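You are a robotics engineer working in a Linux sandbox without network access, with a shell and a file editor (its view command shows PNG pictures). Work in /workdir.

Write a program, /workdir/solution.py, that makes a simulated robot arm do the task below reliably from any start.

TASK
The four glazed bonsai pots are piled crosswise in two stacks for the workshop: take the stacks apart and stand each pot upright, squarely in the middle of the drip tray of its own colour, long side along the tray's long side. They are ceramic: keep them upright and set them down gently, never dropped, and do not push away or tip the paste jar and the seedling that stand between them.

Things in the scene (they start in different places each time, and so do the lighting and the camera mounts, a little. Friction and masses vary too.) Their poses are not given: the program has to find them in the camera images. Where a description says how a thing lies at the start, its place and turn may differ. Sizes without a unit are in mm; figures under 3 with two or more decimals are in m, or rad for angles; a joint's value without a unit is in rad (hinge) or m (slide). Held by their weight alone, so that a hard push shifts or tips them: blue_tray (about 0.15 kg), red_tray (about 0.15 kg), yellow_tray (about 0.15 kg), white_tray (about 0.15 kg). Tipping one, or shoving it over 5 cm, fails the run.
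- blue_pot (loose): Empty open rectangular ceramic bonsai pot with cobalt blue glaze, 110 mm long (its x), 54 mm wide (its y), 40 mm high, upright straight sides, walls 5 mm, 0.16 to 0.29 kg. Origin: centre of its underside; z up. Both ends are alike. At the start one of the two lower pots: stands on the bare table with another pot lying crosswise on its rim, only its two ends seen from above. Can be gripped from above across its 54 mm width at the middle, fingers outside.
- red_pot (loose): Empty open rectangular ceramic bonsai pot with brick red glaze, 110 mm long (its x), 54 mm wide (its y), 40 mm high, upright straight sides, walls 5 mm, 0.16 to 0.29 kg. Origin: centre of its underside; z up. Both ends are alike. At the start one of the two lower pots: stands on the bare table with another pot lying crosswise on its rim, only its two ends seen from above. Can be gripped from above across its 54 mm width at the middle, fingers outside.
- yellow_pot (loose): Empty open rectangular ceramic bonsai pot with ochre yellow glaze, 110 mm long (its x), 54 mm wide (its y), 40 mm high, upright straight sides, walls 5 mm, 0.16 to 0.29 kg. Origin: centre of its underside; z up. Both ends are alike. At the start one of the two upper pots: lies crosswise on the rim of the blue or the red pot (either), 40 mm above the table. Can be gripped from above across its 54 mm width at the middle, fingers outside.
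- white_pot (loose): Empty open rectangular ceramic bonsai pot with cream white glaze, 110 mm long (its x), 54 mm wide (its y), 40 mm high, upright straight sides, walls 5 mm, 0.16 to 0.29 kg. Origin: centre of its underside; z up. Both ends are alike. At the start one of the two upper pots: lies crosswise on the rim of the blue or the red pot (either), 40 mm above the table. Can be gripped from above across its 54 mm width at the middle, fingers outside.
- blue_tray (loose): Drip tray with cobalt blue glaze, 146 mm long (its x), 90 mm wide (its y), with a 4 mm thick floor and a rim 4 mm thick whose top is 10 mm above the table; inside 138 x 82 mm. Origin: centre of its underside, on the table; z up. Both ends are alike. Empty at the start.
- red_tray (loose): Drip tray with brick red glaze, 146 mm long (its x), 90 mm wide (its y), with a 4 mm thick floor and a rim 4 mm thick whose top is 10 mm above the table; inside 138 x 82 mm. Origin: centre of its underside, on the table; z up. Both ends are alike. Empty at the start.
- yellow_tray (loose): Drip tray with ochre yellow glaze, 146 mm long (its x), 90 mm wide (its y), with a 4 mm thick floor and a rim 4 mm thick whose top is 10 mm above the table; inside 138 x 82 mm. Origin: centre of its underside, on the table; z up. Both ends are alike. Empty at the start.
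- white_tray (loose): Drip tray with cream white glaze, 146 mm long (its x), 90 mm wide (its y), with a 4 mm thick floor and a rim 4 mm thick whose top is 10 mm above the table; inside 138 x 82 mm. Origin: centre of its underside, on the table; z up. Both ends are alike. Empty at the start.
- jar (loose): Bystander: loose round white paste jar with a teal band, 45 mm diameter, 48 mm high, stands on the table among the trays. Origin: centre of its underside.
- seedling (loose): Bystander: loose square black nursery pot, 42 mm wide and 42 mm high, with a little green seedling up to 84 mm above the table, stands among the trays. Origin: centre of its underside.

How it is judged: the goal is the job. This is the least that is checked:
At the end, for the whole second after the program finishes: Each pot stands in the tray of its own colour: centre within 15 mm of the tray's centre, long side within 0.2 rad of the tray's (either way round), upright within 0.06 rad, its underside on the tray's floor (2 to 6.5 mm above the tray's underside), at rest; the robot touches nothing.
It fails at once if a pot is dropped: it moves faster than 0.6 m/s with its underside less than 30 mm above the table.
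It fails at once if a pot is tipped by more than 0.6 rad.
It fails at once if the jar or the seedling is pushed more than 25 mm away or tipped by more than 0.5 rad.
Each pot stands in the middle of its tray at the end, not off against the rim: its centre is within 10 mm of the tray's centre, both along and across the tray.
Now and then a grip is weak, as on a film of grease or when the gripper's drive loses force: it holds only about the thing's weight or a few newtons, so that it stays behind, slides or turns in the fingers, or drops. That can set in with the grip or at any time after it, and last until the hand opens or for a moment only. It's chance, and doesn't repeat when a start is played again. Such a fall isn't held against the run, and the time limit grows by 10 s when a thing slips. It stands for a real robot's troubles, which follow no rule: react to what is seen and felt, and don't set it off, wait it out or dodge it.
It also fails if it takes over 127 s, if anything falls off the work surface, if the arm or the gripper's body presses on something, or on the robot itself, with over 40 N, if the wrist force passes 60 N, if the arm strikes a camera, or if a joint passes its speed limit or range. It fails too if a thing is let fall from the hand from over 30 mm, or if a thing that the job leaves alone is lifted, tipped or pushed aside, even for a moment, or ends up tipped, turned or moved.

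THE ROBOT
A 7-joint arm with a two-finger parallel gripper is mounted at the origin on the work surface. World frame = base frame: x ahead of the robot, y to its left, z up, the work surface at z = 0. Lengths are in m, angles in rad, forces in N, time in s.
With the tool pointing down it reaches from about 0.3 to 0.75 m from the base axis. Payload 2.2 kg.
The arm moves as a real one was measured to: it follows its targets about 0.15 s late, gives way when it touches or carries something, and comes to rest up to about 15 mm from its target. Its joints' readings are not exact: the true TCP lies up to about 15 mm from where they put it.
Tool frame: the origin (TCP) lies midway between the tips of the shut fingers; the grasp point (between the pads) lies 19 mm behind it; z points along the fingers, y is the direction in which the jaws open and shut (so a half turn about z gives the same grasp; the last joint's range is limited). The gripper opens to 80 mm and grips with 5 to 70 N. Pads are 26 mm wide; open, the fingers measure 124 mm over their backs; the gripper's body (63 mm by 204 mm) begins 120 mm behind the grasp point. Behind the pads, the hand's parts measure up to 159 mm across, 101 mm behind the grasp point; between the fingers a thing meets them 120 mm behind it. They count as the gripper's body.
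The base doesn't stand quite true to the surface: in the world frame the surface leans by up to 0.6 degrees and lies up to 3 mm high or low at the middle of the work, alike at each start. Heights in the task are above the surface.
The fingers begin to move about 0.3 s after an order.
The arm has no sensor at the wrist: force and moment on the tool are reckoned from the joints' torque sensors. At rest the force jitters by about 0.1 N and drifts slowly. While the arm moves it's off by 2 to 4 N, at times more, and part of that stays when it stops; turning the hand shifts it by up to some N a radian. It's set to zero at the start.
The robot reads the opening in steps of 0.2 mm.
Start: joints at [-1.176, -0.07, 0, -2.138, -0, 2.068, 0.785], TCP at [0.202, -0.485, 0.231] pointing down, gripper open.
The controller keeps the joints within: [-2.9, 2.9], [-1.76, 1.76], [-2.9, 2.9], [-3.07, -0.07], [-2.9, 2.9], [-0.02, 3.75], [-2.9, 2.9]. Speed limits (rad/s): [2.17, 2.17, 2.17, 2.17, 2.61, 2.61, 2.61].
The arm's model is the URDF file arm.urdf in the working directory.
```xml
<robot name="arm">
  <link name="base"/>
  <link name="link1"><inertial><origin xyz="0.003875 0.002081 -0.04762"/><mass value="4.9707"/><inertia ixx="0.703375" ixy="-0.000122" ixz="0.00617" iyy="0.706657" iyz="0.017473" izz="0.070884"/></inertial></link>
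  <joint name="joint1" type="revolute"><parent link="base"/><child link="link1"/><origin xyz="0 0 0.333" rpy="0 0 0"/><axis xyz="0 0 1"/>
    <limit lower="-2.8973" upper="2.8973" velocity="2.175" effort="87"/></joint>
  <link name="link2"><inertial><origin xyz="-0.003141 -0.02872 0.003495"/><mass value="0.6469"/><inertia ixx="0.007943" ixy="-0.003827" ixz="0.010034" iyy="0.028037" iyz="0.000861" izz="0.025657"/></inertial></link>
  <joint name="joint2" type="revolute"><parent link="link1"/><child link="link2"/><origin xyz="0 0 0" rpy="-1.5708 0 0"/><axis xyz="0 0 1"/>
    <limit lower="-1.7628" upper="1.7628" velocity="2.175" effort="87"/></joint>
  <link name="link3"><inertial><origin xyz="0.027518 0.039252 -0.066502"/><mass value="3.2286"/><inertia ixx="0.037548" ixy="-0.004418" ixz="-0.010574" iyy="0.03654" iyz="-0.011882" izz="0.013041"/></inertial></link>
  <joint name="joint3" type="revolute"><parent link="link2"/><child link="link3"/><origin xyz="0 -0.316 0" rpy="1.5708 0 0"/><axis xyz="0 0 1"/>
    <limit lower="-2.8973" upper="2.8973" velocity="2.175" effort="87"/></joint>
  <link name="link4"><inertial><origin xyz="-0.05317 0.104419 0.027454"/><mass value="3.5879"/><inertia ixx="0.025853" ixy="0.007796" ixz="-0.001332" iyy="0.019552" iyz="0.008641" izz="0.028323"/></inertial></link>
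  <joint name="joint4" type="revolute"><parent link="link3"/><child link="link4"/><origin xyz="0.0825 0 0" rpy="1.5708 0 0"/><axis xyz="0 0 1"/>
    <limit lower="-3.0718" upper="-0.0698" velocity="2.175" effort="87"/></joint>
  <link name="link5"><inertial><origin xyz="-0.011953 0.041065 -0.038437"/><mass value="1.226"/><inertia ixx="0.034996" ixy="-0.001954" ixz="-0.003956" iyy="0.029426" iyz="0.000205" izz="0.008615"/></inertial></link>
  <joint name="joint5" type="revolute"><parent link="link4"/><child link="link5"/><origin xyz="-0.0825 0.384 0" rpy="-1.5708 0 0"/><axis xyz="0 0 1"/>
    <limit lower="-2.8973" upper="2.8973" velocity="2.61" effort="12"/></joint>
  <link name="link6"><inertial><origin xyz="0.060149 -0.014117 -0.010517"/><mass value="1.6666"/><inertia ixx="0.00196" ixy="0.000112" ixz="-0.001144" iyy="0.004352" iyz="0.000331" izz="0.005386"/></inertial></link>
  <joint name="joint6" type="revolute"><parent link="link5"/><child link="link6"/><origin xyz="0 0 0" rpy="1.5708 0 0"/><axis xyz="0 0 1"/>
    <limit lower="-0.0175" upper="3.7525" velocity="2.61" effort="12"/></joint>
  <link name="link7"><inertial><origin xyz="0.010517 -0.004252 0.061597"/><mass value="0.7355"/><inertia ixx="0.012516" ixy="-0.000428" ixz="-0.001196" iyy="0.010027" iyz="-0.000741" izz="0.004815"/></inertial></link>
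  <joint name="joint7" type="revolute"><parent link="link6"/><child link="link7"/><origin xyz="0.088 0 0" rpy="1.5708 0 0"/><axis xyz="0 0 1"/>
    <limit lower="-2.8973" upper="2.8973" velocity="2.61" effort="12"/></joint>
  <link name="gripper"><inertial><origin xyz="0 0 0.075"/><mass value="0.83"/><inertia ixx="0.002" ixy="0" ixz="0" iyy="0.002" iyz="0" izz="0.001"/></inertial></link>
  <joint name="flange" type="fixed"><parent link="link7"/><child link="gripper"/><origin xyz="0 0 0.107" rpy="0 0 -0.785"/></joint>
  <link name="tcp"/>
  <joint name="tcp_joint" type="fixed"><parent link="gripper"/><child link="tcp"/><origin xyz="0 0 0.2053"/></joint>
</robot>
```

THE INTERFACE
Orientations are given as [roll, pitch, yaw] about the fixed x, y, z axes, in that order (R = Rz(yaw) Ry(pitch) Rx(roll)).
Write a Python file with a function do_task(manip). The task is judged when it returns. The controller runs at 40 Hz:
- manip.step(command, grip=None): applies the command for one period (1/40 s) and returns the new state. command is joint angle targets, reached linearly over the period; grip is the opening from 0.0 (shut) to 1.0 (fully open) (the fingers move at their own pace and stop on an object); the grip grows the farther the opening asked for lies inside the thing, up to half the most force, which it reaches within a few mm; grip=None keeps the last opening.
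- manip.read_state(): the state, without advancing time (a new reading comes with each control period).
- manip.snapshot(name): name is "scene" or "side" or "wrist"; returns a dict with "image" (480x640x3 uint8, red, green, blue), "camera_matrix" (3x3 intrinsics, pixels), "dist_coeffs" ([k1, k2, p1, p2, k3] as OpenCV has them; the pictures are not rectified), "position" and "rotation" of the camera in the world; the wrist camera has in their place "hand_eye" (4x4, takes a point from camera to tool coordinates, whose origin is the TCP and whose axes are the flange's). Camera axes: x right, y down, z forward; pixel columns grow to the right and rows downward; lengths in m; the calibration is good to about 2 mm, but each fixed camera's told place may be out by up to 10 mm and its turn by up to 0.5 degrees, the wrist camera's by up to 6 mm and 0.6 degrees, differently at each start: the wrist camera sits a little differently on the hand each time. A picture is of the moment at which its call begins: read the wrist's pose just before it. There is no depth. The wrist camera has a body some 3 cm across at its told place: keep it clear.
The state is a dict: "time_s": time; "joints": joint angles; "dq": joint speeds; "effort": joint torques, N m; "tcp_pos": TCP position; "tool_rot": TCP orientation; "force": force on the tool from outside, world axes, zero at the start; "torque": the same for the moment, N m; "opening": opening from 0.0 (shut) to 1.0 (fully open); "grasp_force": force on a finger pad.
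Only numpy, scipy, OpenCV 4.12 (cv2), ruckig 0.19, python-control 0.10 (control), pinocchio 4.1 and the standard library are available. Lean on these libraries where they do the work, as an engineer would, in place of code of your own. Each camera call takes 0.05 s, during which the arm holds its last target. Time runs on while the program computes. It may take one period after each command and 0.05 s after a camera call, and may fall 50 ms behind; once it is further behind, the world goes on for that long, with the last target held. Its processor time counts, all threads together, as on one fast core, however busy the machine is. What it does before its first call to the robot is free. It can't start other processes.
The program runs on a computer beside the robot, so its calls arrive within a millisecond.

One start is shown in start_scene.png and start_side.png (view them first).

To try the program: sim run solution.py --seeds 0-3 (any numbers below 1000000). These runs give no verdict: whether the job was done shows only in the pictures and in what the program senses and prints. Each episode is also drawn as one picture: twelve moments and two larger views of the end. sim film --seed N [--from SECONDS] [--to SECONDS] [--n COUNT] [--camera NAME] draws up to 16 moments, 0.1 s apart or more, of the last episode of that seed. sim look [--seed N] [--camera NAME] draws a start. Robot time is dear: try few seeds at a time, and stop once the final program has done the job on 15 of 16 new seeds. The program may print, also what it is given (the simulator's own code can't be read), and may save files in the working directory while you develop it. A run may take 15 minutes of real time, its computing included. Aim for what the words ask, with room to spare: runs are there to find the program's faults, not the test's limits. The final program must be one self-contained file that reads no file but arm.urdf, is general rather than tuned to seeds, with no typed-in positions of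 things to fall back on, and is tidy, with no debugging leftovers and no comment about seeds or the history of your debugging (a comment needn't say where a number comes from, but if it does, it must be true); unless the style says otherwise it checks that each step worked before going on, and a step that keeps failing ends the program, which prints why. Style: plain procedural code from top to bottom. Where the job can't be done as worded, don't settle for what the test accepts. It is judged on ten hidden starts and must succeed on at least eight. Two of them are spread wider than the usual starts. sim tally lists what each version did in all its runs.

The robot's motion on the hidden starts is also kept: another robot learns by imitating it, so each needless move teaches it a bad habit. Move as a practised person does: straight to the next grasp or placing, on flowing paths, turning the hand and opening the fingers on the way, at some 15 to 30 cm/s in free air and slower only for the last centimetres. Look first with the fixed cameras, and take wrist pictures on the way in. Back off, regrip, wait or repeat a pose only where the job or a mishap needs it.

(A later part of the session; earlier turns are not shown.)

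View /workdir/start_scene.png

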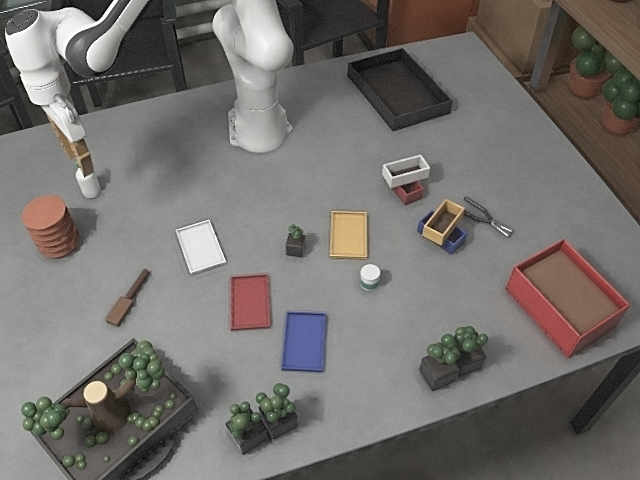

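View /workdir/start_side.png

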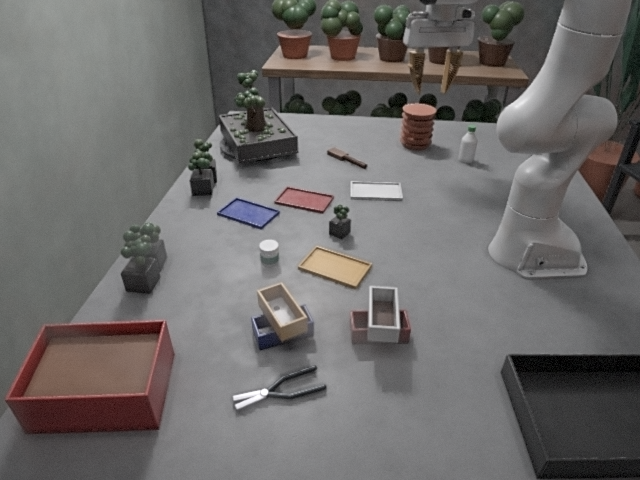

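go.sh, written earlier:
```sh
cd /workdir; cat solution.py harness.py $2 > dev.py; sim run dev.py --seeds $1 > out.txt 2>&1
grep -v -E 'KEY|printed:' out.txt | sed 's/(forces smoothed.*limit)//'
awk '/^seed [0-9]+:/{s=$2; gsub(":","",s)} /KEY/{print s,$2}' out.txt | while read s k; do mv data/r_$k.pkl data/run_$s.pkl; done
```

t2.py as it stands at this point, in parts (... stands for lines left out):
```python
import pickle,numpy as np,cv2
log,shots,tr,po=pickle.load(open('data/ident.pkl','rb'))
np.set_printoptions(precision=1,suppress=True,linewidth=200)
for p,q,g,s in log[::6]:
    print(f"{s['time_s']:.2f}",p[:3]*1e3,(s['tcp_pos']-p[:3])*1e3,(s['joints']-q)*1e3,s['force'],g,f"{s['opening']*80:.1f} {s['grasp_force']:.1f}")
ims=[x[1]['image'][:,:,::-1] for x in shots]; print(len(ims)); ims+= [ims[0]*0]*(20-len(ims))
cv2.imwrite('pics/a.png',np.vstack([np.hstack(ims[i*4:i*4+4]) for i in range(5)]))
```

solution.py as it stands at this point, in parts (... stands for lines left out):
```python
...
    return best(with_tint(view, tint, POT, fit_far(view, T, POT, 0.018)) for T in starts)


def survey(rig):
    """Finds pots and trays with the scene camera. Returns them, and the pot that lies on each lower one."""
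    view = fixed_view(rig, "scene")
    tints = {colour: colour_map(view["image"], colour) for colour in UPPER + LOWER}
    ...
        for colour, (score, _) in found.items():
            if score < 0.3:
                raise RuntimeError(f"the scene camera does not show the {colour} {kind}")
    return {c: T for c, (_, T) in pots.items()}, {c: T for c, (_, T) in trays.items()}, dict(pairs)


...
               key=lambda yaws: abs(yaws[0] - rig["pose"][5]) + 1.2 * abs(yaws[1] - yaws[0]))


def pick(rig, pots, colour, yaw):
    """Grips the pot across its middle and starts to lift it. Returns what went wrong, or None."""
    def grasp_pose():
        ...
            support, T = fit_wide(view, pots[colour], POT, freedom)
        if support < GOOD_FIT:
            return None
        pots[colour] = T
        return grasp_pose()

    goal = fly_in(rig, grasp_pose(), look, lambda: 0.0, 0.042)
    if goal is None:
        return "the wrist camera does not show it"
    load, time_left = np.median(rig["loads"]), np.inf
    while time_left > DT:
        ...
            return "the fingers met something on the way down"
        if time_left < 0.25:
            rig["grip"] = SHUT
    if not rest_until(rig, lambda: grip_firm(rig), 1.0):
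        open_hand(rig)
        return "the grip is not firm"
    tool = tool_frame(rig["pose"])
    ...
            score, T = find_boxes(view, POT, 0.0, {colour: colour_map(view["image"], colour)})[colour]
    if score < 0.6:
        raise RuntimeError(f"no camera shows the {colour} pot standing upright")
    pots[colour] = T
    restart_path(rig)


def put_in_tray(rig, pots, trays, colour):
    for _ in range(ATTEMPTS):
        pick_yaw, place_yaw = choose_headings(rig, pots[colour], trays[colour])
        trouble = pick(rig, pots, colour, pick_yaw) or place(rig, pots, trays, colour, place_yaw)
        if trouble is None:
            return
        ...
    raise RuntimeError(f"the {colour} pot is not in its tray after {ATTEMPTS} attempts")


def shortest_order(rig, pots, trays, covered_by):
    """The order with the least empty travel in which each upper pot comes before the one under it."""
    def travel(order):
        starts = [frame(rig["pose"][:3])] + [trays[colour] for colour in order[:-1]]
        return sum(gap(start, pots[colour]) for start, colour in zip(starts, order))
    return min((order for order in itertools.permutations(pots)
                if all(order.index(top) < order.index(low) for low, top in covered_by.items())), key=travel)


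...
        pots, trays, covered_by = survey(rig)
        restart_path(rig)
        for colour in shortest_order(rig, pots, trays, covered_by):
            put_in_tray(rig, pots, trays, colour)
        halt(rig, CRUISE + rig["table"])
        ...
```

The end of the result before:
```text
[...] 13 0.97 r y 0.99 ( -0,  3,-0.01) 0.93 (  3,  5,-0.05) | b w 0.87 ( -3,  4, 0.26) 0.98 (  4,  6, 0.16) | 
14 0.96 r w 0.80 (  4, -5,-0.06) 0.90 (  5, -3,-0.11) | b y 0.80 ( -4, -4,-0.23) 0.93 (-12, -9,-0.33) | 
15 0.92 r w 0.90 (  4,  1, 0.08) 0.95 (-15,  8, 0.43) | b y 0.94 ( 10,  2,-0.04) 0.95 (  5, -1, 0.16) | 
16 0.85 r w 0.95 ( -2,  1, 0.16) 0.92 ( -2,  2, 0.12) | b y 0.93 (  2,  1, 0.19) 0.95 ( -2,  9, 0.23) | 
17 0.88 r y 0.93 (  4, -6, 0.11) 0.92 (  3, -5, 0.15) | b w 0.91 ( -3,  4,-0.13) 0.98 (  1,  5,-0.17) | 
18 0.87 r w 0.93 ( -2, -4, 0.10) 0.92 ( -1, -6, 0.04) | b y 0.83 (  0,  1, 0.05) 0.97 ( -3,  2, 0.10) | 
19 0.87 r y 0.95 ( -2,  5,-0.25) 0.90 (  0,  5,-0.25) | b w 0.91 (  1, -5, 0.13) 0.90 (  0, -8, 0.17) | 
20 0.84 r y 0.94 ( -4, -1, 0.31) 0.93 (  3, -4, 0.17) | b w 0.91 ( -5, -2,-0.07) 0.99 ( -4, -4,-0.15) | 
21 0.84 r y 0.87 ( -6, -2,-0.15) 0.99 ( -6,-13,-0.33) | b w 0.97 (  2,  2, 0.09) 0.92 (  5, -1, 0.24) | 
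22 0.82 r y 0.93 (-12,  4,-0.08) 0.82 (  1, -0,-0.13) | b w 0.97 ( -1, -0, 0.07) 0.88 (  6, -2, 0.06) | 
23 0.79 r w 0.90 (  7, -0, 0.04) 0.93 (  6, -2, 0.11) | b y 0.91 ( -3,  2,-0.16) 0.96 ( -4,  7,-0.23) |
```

```bash
cd /workdir; python - <<'E'
s=open('solution.py').read()
def R(a,b,n=1):
    global s
    assert s.count(a)>=1,a
    s=s.replace(a,b)
R('''def survey(rig):
    """Finds pots and trays with the scene camera. Returns them, and the pot that lies on each lower one."""''','''def refit_lower_pot(view, upper, lower):
    """Measures a lower pot from its two ends in a wrist picture of the stack."""
    view = behind(view, upper, 3)
    centre = upper[:3, 3] - (0, 0, POT[2])
    starts = (frame(centre, yaw_of(upper) + np.pi / 2 + turn) for turn in np.linspace(-0.56, 0.56, 7))
    support, T = best(fit_near(view, search_box(view, T, POT, 0.018, 0, 0.1), POT) for T in starts)
    return T if support >= GOOD_FIT else lower


def survey(rig):
    """Finds pots and trays with the scene camera. Returns them, and which pot stands under each upper one."""''')
R('''for c, (_, T) in trays.items()}, dict(pairs)''','''for c, (_, T) in trays.items()}, {top: low for low, top in pairs}''')
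R('''    return {c: T for c, (_, T) in pots.items()}, {c: T for c, (_, T) in trays.items()}, {top: low for low, top in pairs}''','''    return ({colour: T for colour, (_, T) in pots.items()}, {colour: T for colour, (_, T) in trays.items()},
            {top: low for low, top in pairs})''')
R('def pick(rig, pots, colour, yaw):','def pick(rig, pots, under, colour, yaw):')
R('''        pots[colour] = T
        return grasp_pose()

''','''        pots[colour] = T
        views.append((view, T))
        return grasp_pose()

    views = []
''')
R('''    if not rest_until(rig, lambda: grip_firm(rig), 1.0):
''','''    if colour in under:
        lower = under.pop(colour)
        pots[lower] = refit_lower_pot(*views[-1], pots[lower])
    if not rest_until(rig, lambda: grip_firm(rig), 1.0):
''')
R('def put_in_tray(rig, pots, trays, colour)','def put_in_tray(rig, pots, trays, under, colour)')
R('put_in_tray(rig, pots, trays, colour)','put_in_tray(rig, pots, trays, under, colour)')
R('pick(rig, pots, colour, pick_yaw)','pick(rig, pots, under, colour, pick_yaw)')
R('for low, top in covered_by.items()','for top, low in under.items()')
R('covered_by','under')
open('solution.py','w').write(s)
E
bash go.sh 3
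cat > ana.py <<'E'
import sys,pickle,numpy as np,cv2
from solution import *
np.set_printoptions(precision=1,suppress=True,linewidth=200)
def load(s): return pickle.load(open(f'data/run_{s}.pkl','rb'))
def events(L):
    for e in L['ev']:
        if e[0].startswith('fit'):
            su,T=e[5]; st=L['shots'][e[2]][1]
            if e[0]=='fit_wide': print('      (wide, from',e[3][:3,3]*1e3,')'); continue
            H=np.linalg.inv(rpy_frame(st['tcp_pos'],st['tool_rot']))@T
            if e[6]: print(f"   {e[1]:.2f} #{e[2]} held {su:.2f}",H[:3,3]*1e3,np.degrees([H[2,1],H[2,0]]))
            else: print(f"   {e[1]:.2f} #{e[2]} {'pot ' if e[4] else 'tray'} {su:.2f}",T[:3,3]*1e3,f'{half_turn_wrap(yaw_of(T)):.3f} tcp',st['tcp_pos']*1e3)
        else: print(e[0],round(e[1],2),e[2])
def plot(L,t0,t1,fn='pics/a.png'):
    import matplotlib; matplotlib.use('Agg'); import matplotlib.pyplot as P
    S=[x for x in L['steps'] if t0<=x[2]['time_s']<=t1]; t=np.array([x[2]['time_s'] for x in S]); p=np.array([x[2]['tcp_pos'] for x in S]); r=np.array([x[3] for x in S])
    f,a=P.subplots(5,1,figsize=(18,13),sharex=True)
    a[0].plot(t,p[:,2]);a[0].plot(t,r[:,2]); a[0].plot(t,[x[2]['opening']*.08 for x in S])
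    v=np.gradient(p,t,axis=0); a[1].plot(t,np.linalg.norm(v,axis=1),t,np.linalg.norm(v[:,:2],axis=1))
    a[2].plot(t,(p-r[:,:3])*1e3); a[3].plot(t,[x[2]['force'] for x in S]); a[3].plot(t,[x[2]['grasp_force']/5 for x in S],'k')
    a[4].plot(t,[x[0]-x[2]['joints'] for x in S])
    for n,st,_ in L['shots']:
        if t0<=st['time_s']<=t1:a[1].axvline(st['time_s'],c='k',lw=.4)
    for x in a:x.grid()
    P.tight_layout();P.savefig(fn,dpi=90)
if __name__=='__main__':
    L=load(sys.argv[1]); events(L)
E
python ana.py 3; python -c "
from ana import *; plot(load(3),0,22)"
```

```text
seed 3: ran (37.22 s, 1.42 s of it while the program computed)
  peaks : {'wrist_N': 27.81, 'joint_speed': 0.85}
    red pot: it slipped in the fingers while being lifted
    yellow pot: the fingers met something on the way down
    yellow pot: the wrist camera does not show it
    yellow pot: the fingers met something on the way down
    yellow pot: the grip is not firm
    stopped: the yellow pot is not in its tray after 4 attempts
seed 3 drawn, picture: /workdir/pics/film_28_3.png
1 run
make_rig 0 []
survey 0 []
pick 0 ['white']
   2.27 #1 pot  0.94 [446.3  -8.8  33.7] -0.908 tcp [ 371.8 -176.2  132.1]
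      (wide, from [451.9 -14.1  40. ] )
   2.55 #2 pot  0.98 [448.1 -13.3  39.4] -0.908 tcp [ 400.7 -109.2  135. ]
   2.83 #3 pot  0.95 [450.8 -14.4  39.9] -0.906 tcp [435.  -40.5 135.7]
   3.65 #3 pot  0.42 [453.6   2.5  -6.5] 0.024 tcp [435.  -40.5 135.7]
   3.65 #3 pot  0.46 [440.4  -0.7 -11.5] 0.258 tcp [435.  -40.5 135.7]
   3.65 #3 pot  0.85 [450.6  -9.7   1.2] 0.621 tcp [435.  -40.5 135.7]
   3.65 #3 pot  0.85 [450.6  -9.7   1.2] 0.620 tcp [435.  -40.5 135.7]
   3.65 #3 pot  0.71 [444.8  -4.6 -10.1] 0.703 tcp [435.  -40.5 135.7]
   3.65 #3 pot  0.30 [464.9   8.1 -16.7] 1.114 tcp [435.  -40.5 135.7]
   3.65 #3 pot  0.39 [463.4   5.2 -10. ] 1.325 tcp [435.  -40.5 135.7]
lift 3.9 []
   4.22 #4 held 0.88 [-3.4  0.3 12.3] [-0.3 -0.5]
place 4.22 ['white']
   4.88 #5 held 0.86 [-3.5  0.2 12.5] [-0.2 -0.3]
   4.88 #5 tray 0.92 [ 707.5 -165.9  -31.9] 0.392 tcp [557.1 -72.2 140.3]
      (wide, from [ 708.8 -157.1    0. ] )
   5.15 #6 held 0.88 [-3.7  0.2 12.7] [-0.2 -0.2]
   5.15 #6 tray 0.73 [ 700.6 -171.   -23.9] 0.391 tcp [ 615.4 -109.8  158.8]
   5.15 #6 tray 0.84 [ 704.1 -168.7   -6.6] 0.389 tcp [ 615.4 -109.8  158.8]
      (wide, from [ 707.5 -165.9  -31.9] )
   5.42 #7 held 0.82 [-3.3  0.1 12.2] [-0.5 -0.4]
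   5.42 #7 tray 0.86 [ 710.7 -171.1   -3.7] 0.390 tcp [ 676.3 -145.4  140.9]
   5.70 #8 held 0.77 [-3.5  0.1 12.4] [-0.5 -0.2]
   5.70 #8 tray 0.99 [ 706.8 -167.6   -5.9] 0.390 tcp [ 710.2 -174.6  107.4]
   5.97 #9 held 0.83 [-3.4  0.1 12.3] [-0.4 -0.3]
   5.97 #9 tray 0.91 [ 707.2 -167.2   -3.7] 0.390 tcp [ 704.  -157.2   55.8]
touch_down 5.97 []
open_hand 6.7 []
withdraw 7.17 ['white']
   7.55 #10 pot  0.74 [ 710.8 -160.8    8.3] 0.387 tcp [ 720.7 -156.5   56.2]
   7.55 #10 tray 0.91 [ 709.8 -163.2   -3.5] 0.403 tcp [ 720.7 -156.5   56.2]
pick 7.55 ['red']
   8.32 #11 pot  0.83 [442.  -16.6  -8.8] 0.601 tcp [592.8 -93.5 129.9]
      (wide, from [450.6  -9.7   1.2] )
   8.60 #12 pot  0.84 [446.6 -15.4  -4.4] 0.608 tcp [536.7 -62.4 125.7]
   8.88 #13 pot  0.85 [450.4 -12.8   0.3] 0.612 tcp [466.6 -28.5 128.2]
   9.15 #14 pot  0.88 [450.7  -9.9   0.9] 0.613 tcp [433.6 -19.   91. ]
   9.43 #15 pot  0.82 [451.4  -8.8   1. ] 0.613 tcp [447.7  -6.   43.7]
lift 10.53 []
   10.88 #16 held 0.42 [-6.8 -4.2 13.6] [-0.2 -0.3]
   10.88 #16 held 0.37 [16.1 -1.7  8.9] [  1.5 -21.7]
   10.88 #16 held 0.33 [-2.5 -1.5 23.4] [  0.  -10.8]
   10.88 #16 held 0.39 [-12.1  -1.4  22.9] [0.1 0.9]
   10.88 #16 held 0.45 [-19.8  -3.3  27.6] [-2.2 11.9]
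   10.88 #16 held 0.43 [-19.   -1.8  22.2] [-1.5 22.3]
   10.88 #16 held 0.35 [11.1 -1.8 20.9] [ -0.7 -21.9]
   10.88 #16 held 0.33 [-1.1 -1.6 27.3] [ -0.2 -11.8]
   10.88 #16 held 0.34 [-10.5  -1.7  32.7] [-0.   0.2]
   10.88 #16 held 0.36 [-16.4  -4.4  32.8] [-0.8 10.2]
   10.88 #16 held 0.38 [-23.1  -1.6  34. ] [-0.3 20.8]
   10.88 #16 held 0.56 [-26.    3.6  36.4] [-2.3 11.7]
   11.90 #17 held 0.42 [-13.3  -0.9  22.7] [0.2 0.4]
   11.90 #17 held 0.34 [16.3 -1.4  6.3] [  1.2 -21.3]
   11.90 #17 held 0.33 [-3.5 -1.2 26.7] [  0.5 -10.6]
   11.90 #17 held 0.40 [-9.6 -1.4 17.7] [-1.   0.7]
   11.90 #17 held 0.47 [-19.6  -3.4  27.5] [-2.5 12. ]
   11.90 #17 held 0.42 [-20.3  -1.9  24.6] [-1.2 20.3]
   11.90 #17 held 0.35 [13.  -4.1 20.9] [  1.1 -21.7]
   11.90 #17 held 0.31 [-2.1 -1.7 29.9] [  0.9 -11. ]
   11.90 #17 held 0.34 [-10.6  -2.5  33.8] [-0.3  0. ]
   11.90 #17 held 0.35 [-18.   -4.5  35.6] [-0.8 10.8]
   11.90 #17 held 0.40 [-20.9  -3.7  31.8] [-2.1 22.4]
   11.90 #17 held 0.55 [-15.3   4.6  24.7] [-2.9  9.9]
open_hand 11.9 []
find_again 12.38 ['red']
   13.25 #18 pot  0.87 [466.1 -40.5   1.5] 0.727 tcp [456.9 -30.2 155.7]
      (wide, from [468.9 -38.3   4. ] )
   13.25 #18 pot  0.87 [466.1 -40.4   1.7] 0.725 tcp [456.9 -30.2 155.7]
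      (wide, from [468.  -39.5   4. ] )
   13.25 #18 pot  0.87 [466.1 -40.4   1.8] 0.725 tcp [456.9 -30.2 155.7]
      (wide, from [467.3 -39.6   4. ] )
   13.25 #18 pot  0.70 [465.5 -42.1  32. ] 0.723 tcp [456.9 -30.2 155.7]
      (wide, from [468.9 -38.3  40. ] )
   13.25 #18 pot  0.71 [465.4 -42.3  31.8] 0.725 tcp [456.9 -30.2 155.7]
      (wide, from [469.7 -37.   40. ] )
   13.25 #18 pot  0.70 [465.4 -42.4  31.4] 0.724 tcp [456.9 -30.2 155.7]
      (wide, from [465.9 -36.6  40. ] )
   13.25 #18 held 0.87 [  1.1  12.8 154.9] [-0.3  1. ]
   13.25 #18 held 0.84 [  0.7  11.  155. ] [-3.3  1. ]
   13.25 #18 held 0.89 [  1.6  17.  155. ] [6.  1.1]
   13.25 #18 held 0.77 [  0.4   8.4 153.8] [-7.1  1. ]
   13.25 #18 held 0.86 [  1.7  17.7 155. ] [7.  1.1]
   13.25 #18 held 0.83 [ -2.1  13.1 158. ] [-0.8  5. ]
   13.25 #18 held 0.81 [  1.7  12.6 156.2] [-0.5 -5.8]
   13.25 #18 held 0.78 [ -8.7  14.  149.1] [-0.6 17. ]
   13.25 #18 held 0.65 [ 17.   10.1 153.7] [ -0.6 -16.8]
pick 13.25 ['red']
   13.53 #19 held 0.86 [-13.7   6.9 166.4] [5.  2.4]
      (wide, from [468.4 -44.    0.9] )
   13.81 #20 held 0.88 [  8.5   5.9 120.6] [6.9 0.8]
   14.08 #21 held 0.81 [ 3.8  3.5 57.1] [ 7.6 -0.5]
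lift 14.93 []
   15.26 #22 held 0.70 [-6.7  0.3 18.8] [7.3 0.8]
   15.26 #22 held 0.50 [ 5.3  2.4 29. ] [  7.5 -22. ]
   15.26 #22 held 0.55 [-13.    2.2  28.7] [  7.3 -11. ]
   15.26 #22 held 0.70 [-6.7  0.4 18.7] [7.4 0.6]
   15.26 #22 held 0.65 [-17.    1.9  26.7] [ 7.8 11. ]
   15.26 #22 held 0.67 [-27.3   0.9  14.8] [ 5.4 23. ]
   15.26 #22 held 0.48 [ 8.9  2.  26. ] [  7.4 -20. ]
   15.26 #22 held 0.54 [-0.8  2.7 43. ] [  5.1 -11. ]
   15.26 #22 held 0.66 [-17.3   3.5  34.4] [7.6 1.7]
   15.26 #22 held 0.63 [-17.5   2.   30.5] [ 7.  10.7]
   15.26 #22 held 0.57 [-18.4   2.2  26.9] [ 7.8 20.8]
   15.26 #22 held 0.70 [-6.7  0.4 18.5] [7.5 0.8]
place 15.26 ['red']
   16.16 #23 held 0.72 [-7.2  0.5 19. ] [7.6 1.2]
   16.16 #23 held 0.50 [ 8.6  6.9 30.1] [  7.3 -20.7]
   16.16 #23 held 0.54 [-3.3  0.6 14.7] [  6.6 -11. ]
   16.16 #23 held 0.72 [-7.1  0.6 18.8] [7.6 1.2]
   16.16 #23 held 0.64 [-17.4   2.   25.8] [ 8.  12.1]
   16.16 #23 held 0.62 [-16.2   1.9  18.7] [ 6.4 22.5]
   16.16 #23 held 0.48 [-3.1  4.4 38.9] [  8.6 -21.2]
   16.16 #23 held 0.53 [-8.5  5.2 42.5] [  8.4 -10.3]
   16.16 #23 held 0.61 [-9.9  3.5 33.9] [7.4 0.8]
   16.16 #23 held 0.64 [-17.1   2.2  26.5] [ 8.3 11.4]
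   16.16 #23 held 0.55 [-19.    3.2  31.4] [ 8.2 22.6]
   16.16 #23 held 0.74 [-7.2  0.5 18.9] [7.6 1.3]
   16.16 #23 tray 0.92 [358.1 280.8  -4.4] -0.232 tcp [434.3  95.9 151.3]
      (wide, from [364.3 277.5   0. ] )
   16.43 #24 held 0.78 [-7.1  0.5 18.8] [7.8 1.2]
   16.43 #24 tray 0.95 [361.  280.   -2.6] -0.234 tcp [403.3 173.3 150.3]
   16.71 #25 held 0.77 [-7.2  0.6 18.8] [8.  1.3]
   16.71 #25 tray 0.95 [362.7 285.7 -15.6] -0.236 tcp [383.2 239.8 154. ]
   16.98 #26 held 0.77 [-7.2  0.7 19. ] [7.9 1.3]
   16.98 #26 tray 0.93 [364.  287.2  -7.4] -0.238 tcp [362.4 271.1 109. ]
   17.26 #27 held 0.72 [-6.5  0.6 18.2] [8.1 0.6]
   17.26 #27 tray 0.90 [362.7 284.7   3.8] -0.240 tcp [365.2 284.   83.8]
touch_down 17.33 []
open_hand 18.23 []
withdraw 18.71 ['red']
   19.08 #28 pot  0.85 [362.2 291.1   3.9] -0.244 tcp [376.4 295.6  60.8]
   19.08 #28 tray 0.93 [366.5 283.9  -6.6] -0.251 tcp [376.4 295.6  60.8]
pick 19.08 ['yellow']
   19.43 #29 pot  0.89 [568.4 354.5  44.5] 0.109 tcp [394.9 296.6 152.7]
      (wide, from [564.4 343.8  40. ] )
   19.71 #30 pot  0.91 [569.5 349.8  46.8] 0.102 tcp [472.4 321.1 134.2]
   19.98 #31 pot  0.95 [570.4 345.9  44.3] 0.098 tcp [542.7 341.3 144.7]
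   20.26 #32 pot  0.85 [569.7 345.8  44.3] 0.099 tcp [562.6 342.   80.4]
   20.53 #33 pot  0.87 [570.1 346.6  43.1] 0.130 tcp [583.2 335.4 108.6]
   20.81 #34 pot  0.88 [572.2 355.4  44.8] 0.072 tcp [553.6 361.9  80.3]
   21.08 #35 pot  0.39 [578.3 346.7  35.2] 0.046 tcp [583.7 339.5 106.3]
   21.08 #35 pot  0.86 [587.7 340.8  43.8] -0.079 tcp [583.7 339.5 106.3]
      (wide, from [572.2 355.4  44.8] )
   21.36 #36 pot  0.86 [588.4 340.5  44.2] -0.080 tcp [580.1 344.2  86.6]
find_again 22.01 ['yellow']
   22.98 #37 pot  0.90 [626.8 289.8   5.6] 1.438 tcp [567.8 362.3 160. ]
      (wide, from [627.  289.3   4. ] )
   22.98 #37 pot  0.90 [626.8 289.9   5.8] 1.438 tcp [567.8 362.3 160. ]
      (wide, from [627.3 288.9   4. ] )
   22.98 #37 pot  0.91 [626.8 289.9   5.9] 1.439 tcp [567.8 362.3 160. ]
      (wide, from [627.3 288.8   4. ] )
   22.98 #37 pot  0.00 [436.6 520.4  40. ] 1.466 tcp [567.8 362.3 160. ]
      (wide, from [436.6 520.4  40. ] )
   22.98 #37 pot  0.21 [465.7 481.4  40.8] -0.471 tcp [567.8 362.3 160. ]
      (wide, from [467. 480.  40.] )
   22.98 #37 pot  0.14 [469.9 480.5  41.1] -0.572 tcp [567.8 362.3 160. ]
      (wide, from [469.8 479.6  40. ] )
   22.98 #37 held 0.91 [ 70.3  74.1 149.4] [3.5 2.5]
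   22.98 #37 held 0.86 [ 68.7  74.  149.4] [1.1 2.5]
   22.98 #37 held 0.89 [ 70.7  74.  149. ] [4.1 2.5]
   22.98 #37 held 0.82 [ 63.9  73.5 148.7] [-6.1  2.5]
   22.98 #37 held 0.82 [ 70.7  73.7 147.7] [11.2  2.5]
   22.98 #37 held 0.86 [ 70.1  76.6 151.3] [3.5 6.1]
   22.98 #37 held 0.84 [ 70.2  73.7 151.4] [ 3.4 -4.1]
   22.98 #37 held 0.76 [ 69.4  83.2 143.1] [ 3.2 17. ]
   22.98 #37 held 0.75 [ 70.4  71.6 148.7] [  3.3 -13.6]
pick 22.98 ['yellow']
   23.80 #38 held 0.85 [  1.5  54.2 139.4] [1.4 2.2]
      (wide, from [627.2 289.5   5.4] )
   24.07 #39 held 0.91 [ 15.6 -20.2 116.3] [-0.2 -1.5]
   24.35 #40 held 0.93 [-44.5  50.1 131.4] [1.9 1.5]
   24.62 #41 held 0.95 [ 34.7 -19.7  81.2] [1.8 0.2]
   24.90 #42 held 0.87 [-16.3   9.2 106. ] [0.7 0.1]
   25.18 #43 held 0.86 [-4.6 12.1 46. ] [3.3 2.1]
   25.45 #44 held 0.43 [ 37.9 -14.8  56.6] [ 0.4 -1.3]
   25.45 #44 held 0.91 [40.6 -5.4 50.4] [-0.4 -1.5]
      (wide, from [623.7 290.    5.1] )
   25.73 #45 held 0.88 [-27.5  47.8  47.5] [3.8 1.4]
   26.00 #46 held 0.89 [ 27.4 -28.6  49. ] [0.3 0.7]
   26.27 #47 held 0.90 [-9.8 15.  44. ] [ 2.1 -0.3]
   26.55 #48 held 0.90 [-7.6  6.7 49.5] [3.  1.5]
   26.82 #49 held 0.88 [ 25.8 -30.4  44. ] [-0.7 -0.8]
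   27.10 #50 held 0.94 [-31.7  37.4  49.5] [3.2 1.9]
find_again 27.25 ['yellow']
   28.20 #51 pot  0.93 [644.9 293.5   4.6] 1.108 tcp [660.7 259.8 156.7]
      (wide, from [645.1 293.5   4. ] )
   28.20 #51 pot  0.94 [644.9 293.5   4.6] 1.108 tcp [660.7 259.8 156.7]
      (wide, from [643.9 293.7   4. ] )
   28.20 #51 pot  0.94 [644.9 293.5   4.7] 1.109 tcp [660.7 259.8 156.7]
      (wide, from [646. 294.   4.] )
   28.20 #51 pot  0.69 [644.7 294.8  31.3] 1.107 tcp [660.7 259.8 156.7]
      (wide, from [646.9 292.   40. ] )
   28.20 #51 pot  0.72 [644.6 294.8  30.6] 1.106 tcp [660.7 259.8 156.7]
      (wide, from [645.1 293.5  40. ] )
   28.20 #51 pot  0.75 [642.2 290.1  29.6] 1.106 tcp [660.7 259.8 156.7]
      (wide, from [642.6 294.5  40. ] )
   28.20 #51 held 0.94 [ 25.8 -32.8 151.2] [-0.6 -0.7]
   28.20 #51 held 0.89 [ 25.8 -36.2 150.9] [-5.7 -0.7]
   28.20 #51 held 0.93 [ 25.9 -32.4 151.2] [ 0.1 -0.7]
   28.20 #51 held 0.91 [ 25.7 -38.5 150.5] [-9.2 -0.7]
   28.20 #51 held 0.82 [ 26.1 -29.3 150.6] [ 4.6 -0.8]
   28.20 #51 held 0.95 [ 25.  -32.9 152.8] [-0.6  0.4]
   28.20 #51 held 0.87 [ 26.1 -33.  154.2] [-0.6 -7.2]
   28.20 #51 held 0.81 [ 17.  -32.8 153. ] [-0.9 14.6]
   28.20 #51 held 0.70 [ 40.6 -33.6 153.3] [ -1.  -17.7]
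pick 28.2 ['yellow']
   28.48 #52 held 0.90 [-18.5  20.7 153.5] [2.8 1.6]
      (wide, from [644.5 292.3   2.6] )
   28.76 #53 held 0.90 [ 19.   -2.4 110.8] [ 3.  -0.3]
find_again 29.46 ['yellow']
   30.61 #54 pot  0.96 [646.2 315.9   5.8] 1.440 tcp [625.3 305.2 160.8]
      (wide, from [647.6 317.    4. ] )
   30.61 #54 pot  0.96 [646.2 315.8   5.6] 1.440 tcp [625.3 305.2 160.8]
      (wide, from [645.3 315.3   4. ] )
   30.61 #54 pot  0.95 [646.2 315.9   5.9] 1.441 tcp [625.3 305.2 160.8]
      (wide, from [646.3 315.7   4. ] )
   30.61 #54 pot  0.95 [646.2 315.8   5.8] 1.440 tcp [625.3 305.2 160.8]
      (wide, from [646.1 318.7  40. ] )
   30.61 #54 pot  0.96 [646.2 315.9   5.8] 1.440 tcp [625.3 305.2 160.8]
      (wide, from [647.6 317.   40. ] )
   30.61 #54 pot  0.96 [646.2 315.9   5.8] 1.440 tcp [625.3 305.2 160.8]
      (wide, from [644.  317.5  40. ] )
   30.61 #54 held 0.96 [ 19.9  20.6 154.7] [3.9 1.3]
   30.61 #54 held 0.93 [ 18.3  15.9 155.1] [-3.5  1.3]
   30.61 #54 held 0.95 [ 20.4  21.4 154. ] [5.3 1.1]
   30.61 #54 held 0.93 [ 18.2  15.2 154.7] [-4.6  1.3]
   30.61 #54 held 0.88 [ 20.6  20.9 151.9] [12.   0.9]
   30.61 #54 held 0.97 [ 19.   20.9 156.2] [3.8 2.4]
   30.61 #54 held 0.89 [ 20.4  20.4 157.4] [ 3.8 -5.7]
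   30.61 #54 held 0.86 [ 13.   22.9 157.9] [ 3.7 13.1]
   30.61 #54 held 0.74 [ 34.7  15.6 154.8] [  3.7 -16.6]
pick 30.61 ['yellow']
   30.89 #55 held 0.96 [ 26.2 -12.6 137.5] [ 0.4 -1.3]
      (wide, from [646.9 314.3   3.8] )
   31.17 #56 held 0.91 [ -2.8  19.8 109.5] [ 1.3 -0.4]
   31.44 #57 held 0.88 [-4.4 13.1 84.9] [3.1 1.6]
   31.72 #58 held 0.96 [ 26.1 -23.7  97.5] [ 0.5 -0.3]
   31.99 #59 held 0.94 [-26.9  33.3  29.8] [4.2 1.6]
   32.84 #59 pot  0.20 [664.9 310.3 -41.6] -0.685 tcp [618.2 346.9  36.6]
   32.84 #59 pot  0.33 [664.1 314.  -35. ] -0.611 tcp [618.2 346.9  36.6]
   32.84 #59 pot  0.15 [657.2 284.7 -36.6] -0.136 tcp [618.2 346.9  36.6]
   32.84 #59 pot  0.22 [669.1 288.2 -40.9] -0.201 tcp [618.2 346.9  36.6]
   32.84 #59 pot  0.11 [671.9 317.7 -43.4] -0.085 tcp [618.2 346.9  36.6]
   32.84 #59 pot  0.14 [662.9 293.8 -46.2] 0.360 tcp [618.2 346.9  36.6]
   32.84 #59 pot  0.09 [666.  296.4 -46. ] 0.314 tcp [618.2 346.9  36.6]
open_hand 33.84 []
find_again 34.39 ['yellow']
   35.47 #60 pot  0.46 [772.3 183.4 -16.2] 0.234 tcp [631.7 337.5 161.4]
      (wide, from [760.1 221.6   4. ] )
   35.47 #60 pot  0.00 [770.4 175.6 -10. ] 0.354 tcp [631.7 337.5 161.4]
      (wide, from [759.3 228.    4. ] )
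   35.47 #60 pot  0.00 [765.8 158.2 -20. ] 0.005 tcp [631.7 337.5 161.4]
      (wide, from [760.5 217.3   4. ] )
   35.47 #60 pot  0.00 [741.6 244.6  40. ] -0.628 tcp [631.7 337.5 161.4]
      (wide, from [741.6 244.6  40. ] )
   35.47 #60 pot  0.33 [762.3 229.7  29.7] 0.438 tcp [631.7 337.5 161.4]
      (wide, from [757.2 236.3  40. ] )
   35.47 #60 pot  0.00 [758.6 186.2  25. ] -1.272 tcp [631.7 337.5 161.4]
      (wide, from [750.8 233.4  40. ] )
   35.47 #60 held 0.45 [-141.2  164.3  172.3] [ 2.5 -1.1]
   35.47 #60 held 0.44 [-139.2  164.   172.3] [-1.2 -0.2]
   35.47 #60 held 0.46 [-141.   163.7  171.2] [ 5.3 -2.6]
   35.47 #60 held 0.38 [-138.5  163.1  171.1] [-6.5  2.2]
   35.47 #60 held 0.54 [-143.3  164.9  172.6] [12.5 -5.6]
   35.47 #60 held 0.55 [-146.3  162.2  169.4] [3.8 4.9]
   35.47 #60 held 0.47 [-139.5  168.4  170.4] [ 2.2 -5.9]
   35.47 #60 held 0.61 [-134.5  157.2  176.2] [-2.1 13.7]
   35.47 #60 held 0.00 [-135.5  174.   168.3] [  1.5 -18.3]
```

View /workdir/pics/a.png

```bash
cd /workdir; cat > t6.py <<'E'
from ana import *
np.set_printoptions(precision=3,suppress=True,linewidth=200)
L=load(3); S=L['steps']
log=pickle.load(open('data/ident.pkl','rb'))[0]
def series(T,C,Q,DQ,E,a,b):
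    T=np.array(T);m=(T>a)&(T<b); return T[m],np.array(C)[m],np.array(Q)[m],np.array(DQ)[m],np.array(E)[m]
A=[x[2] for x in S]; B=[l[3] for l in log]
f=lambda A,C,a,b: series([s['time_s'] for s in A],C,[s['joints'] for s in A],[s['dq'] for s in A],[s['effort'] for s in A],a,b)
sets=[f(A,[x[0] for x in S],a,b) for a,b in ((0,3.4),(7.5,9.4),(19,20.3),(22.9,25))]+[f(B,[l[1] for l in log],0,8)]
pickle.dump(sets,open('data/sets.pkl','wb'))
# torque = K*(cmd(t-delay)-q) - D*dq
for delay in (0,.0125,.025,.0375,.05,.075):
  out=[]
  for j in range(7):
    X=[];Y=[]
    for T,C,Q,DQ,E in sets:
        tt=np.sort(np.r_[T,T-0.0249]); cc=np.empty(len(tt)); cc[1::2]=C[:,j]; cc[0::2]=np.r_[C[0,j],C[:-1,j]]
        c=np.interp(T-delay,tt,cc); g=np.array([pin.computeGeneralizedGravity(MODEL,DATA,q)[j] for q in Q])
        X.append(np.c_[c-Q[:,j],-DQ[:,j],np.sign(DQ[:,j])*(abs(DQ[:,j])>.01),np.ones(len(T))]);Y.append(E[:,j]-g)
    X=np.vstack(X);Y=np.concatenate(Y);x=np.linalg.lstsq(X,Y,rcond=None)[0]; out.append((*x[:3],np.std(X@x-Y)/np.std(Y)))
  print(delay);print(np.array(out).T)
import matplotlib; matplotlib.use('Agg'); import matplotlib.pyplot as P
T,C,Q,DQ,E=f(A,[x[0] for x in S],18.5,27)
fig,a=P.subplots(7,1,figsize=(18,14))
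for j in range(7): a[j].plot(T,C[:,j],'.-',T,Q[:,j],'.-')
P.tight_layout();P.savefig('pics/b.png',dpi=90)
E
python t6.py
```

View /workdir/pics/b.png

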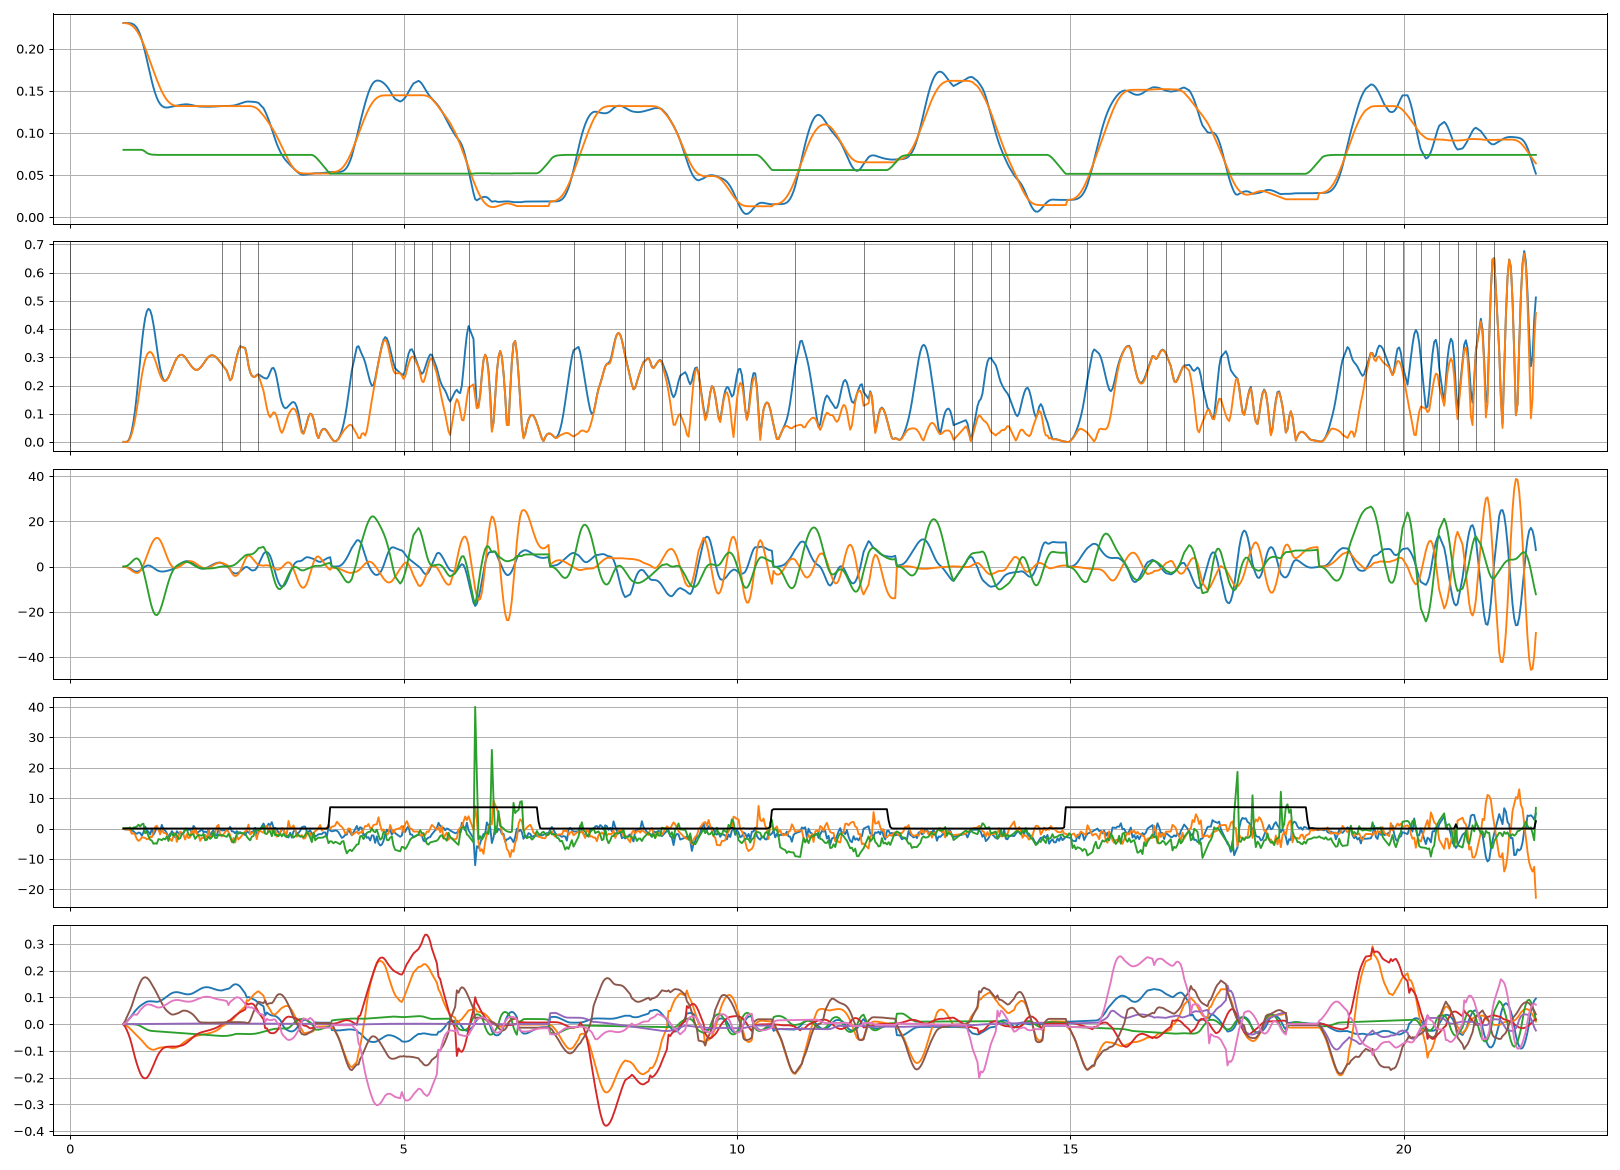

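```text
0
[[221.499  57.187 147.856  14.741   8.133  -3.278   2.437]
 [ 34.597   8.876 -23.867   3.642  -1.456  -0.802   0.312]
 [  0.477   0.416   0.129   1.447   0.761   0.637   0.271]
 [  0.459   0.71    0.411   0.847   0.539   0.704   0.553]]
0.0125
[[248.796  63.522 152.857  16.205   9.364  -3.099   2.9  ]
 [ 36.13    9.514 -22.014   3.781  -1.279  -0.743   0.358]
 [  0.195   0.366   0.121   1.444   0.752   0.638   0.267]
 [  0.442   0.704   0.422   0.848   0.534   0.708   0.542]]
0.025
[[276.376  69.757 156.316  17.301  10.67   -2.724   3.387]
 [ 37.325  10.055 -20.105   3.815  -1.074  -0.658   0.4  ]
 [ -0.11    0.325   0.12    1.442   0.743   0.635   0.263]
 [  0.441   0.703   0.438   0.85    0.53    0.713   0.531]]
0.0375
[[312.769  78.64  162.798  19.586  12.43   -2.425   4.178]
 [ 38.68   10.88  -18.681   4.042  -0.886  -0.589   0.473]
 [ -0.505   0.258   0.087   1.435   0.722   0.632   0.258]
 [  0.433   0.692   0.455   0.849   0.524   0.716   0.511]]
0.05
[[346.168  86.895 167.001  21.223  14.26   -1.904   4.975]
 [ 39.203  11.497 -17.274   4.105  -0.685  -0.497   0.533]
 [ -0.904   0.21    0.062   1.429   0.7     0.625   0.253]
 [  0.456   0.689   0.478   0.851   0.519   0.718   0.492]]
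0.075
[[406.623 106.397 173.073  22.187  18.739  -0.792   6.255]
 [ 38.111  12.716 -16.004   3.793  -0.18   -0.333   0.581]
 [ -1.304   0.11   -0.042   1.439   0.676   0.604   0.255]
 [  0.55    0.682   0.536   0.86    0.507   0.721   0.498]]
```

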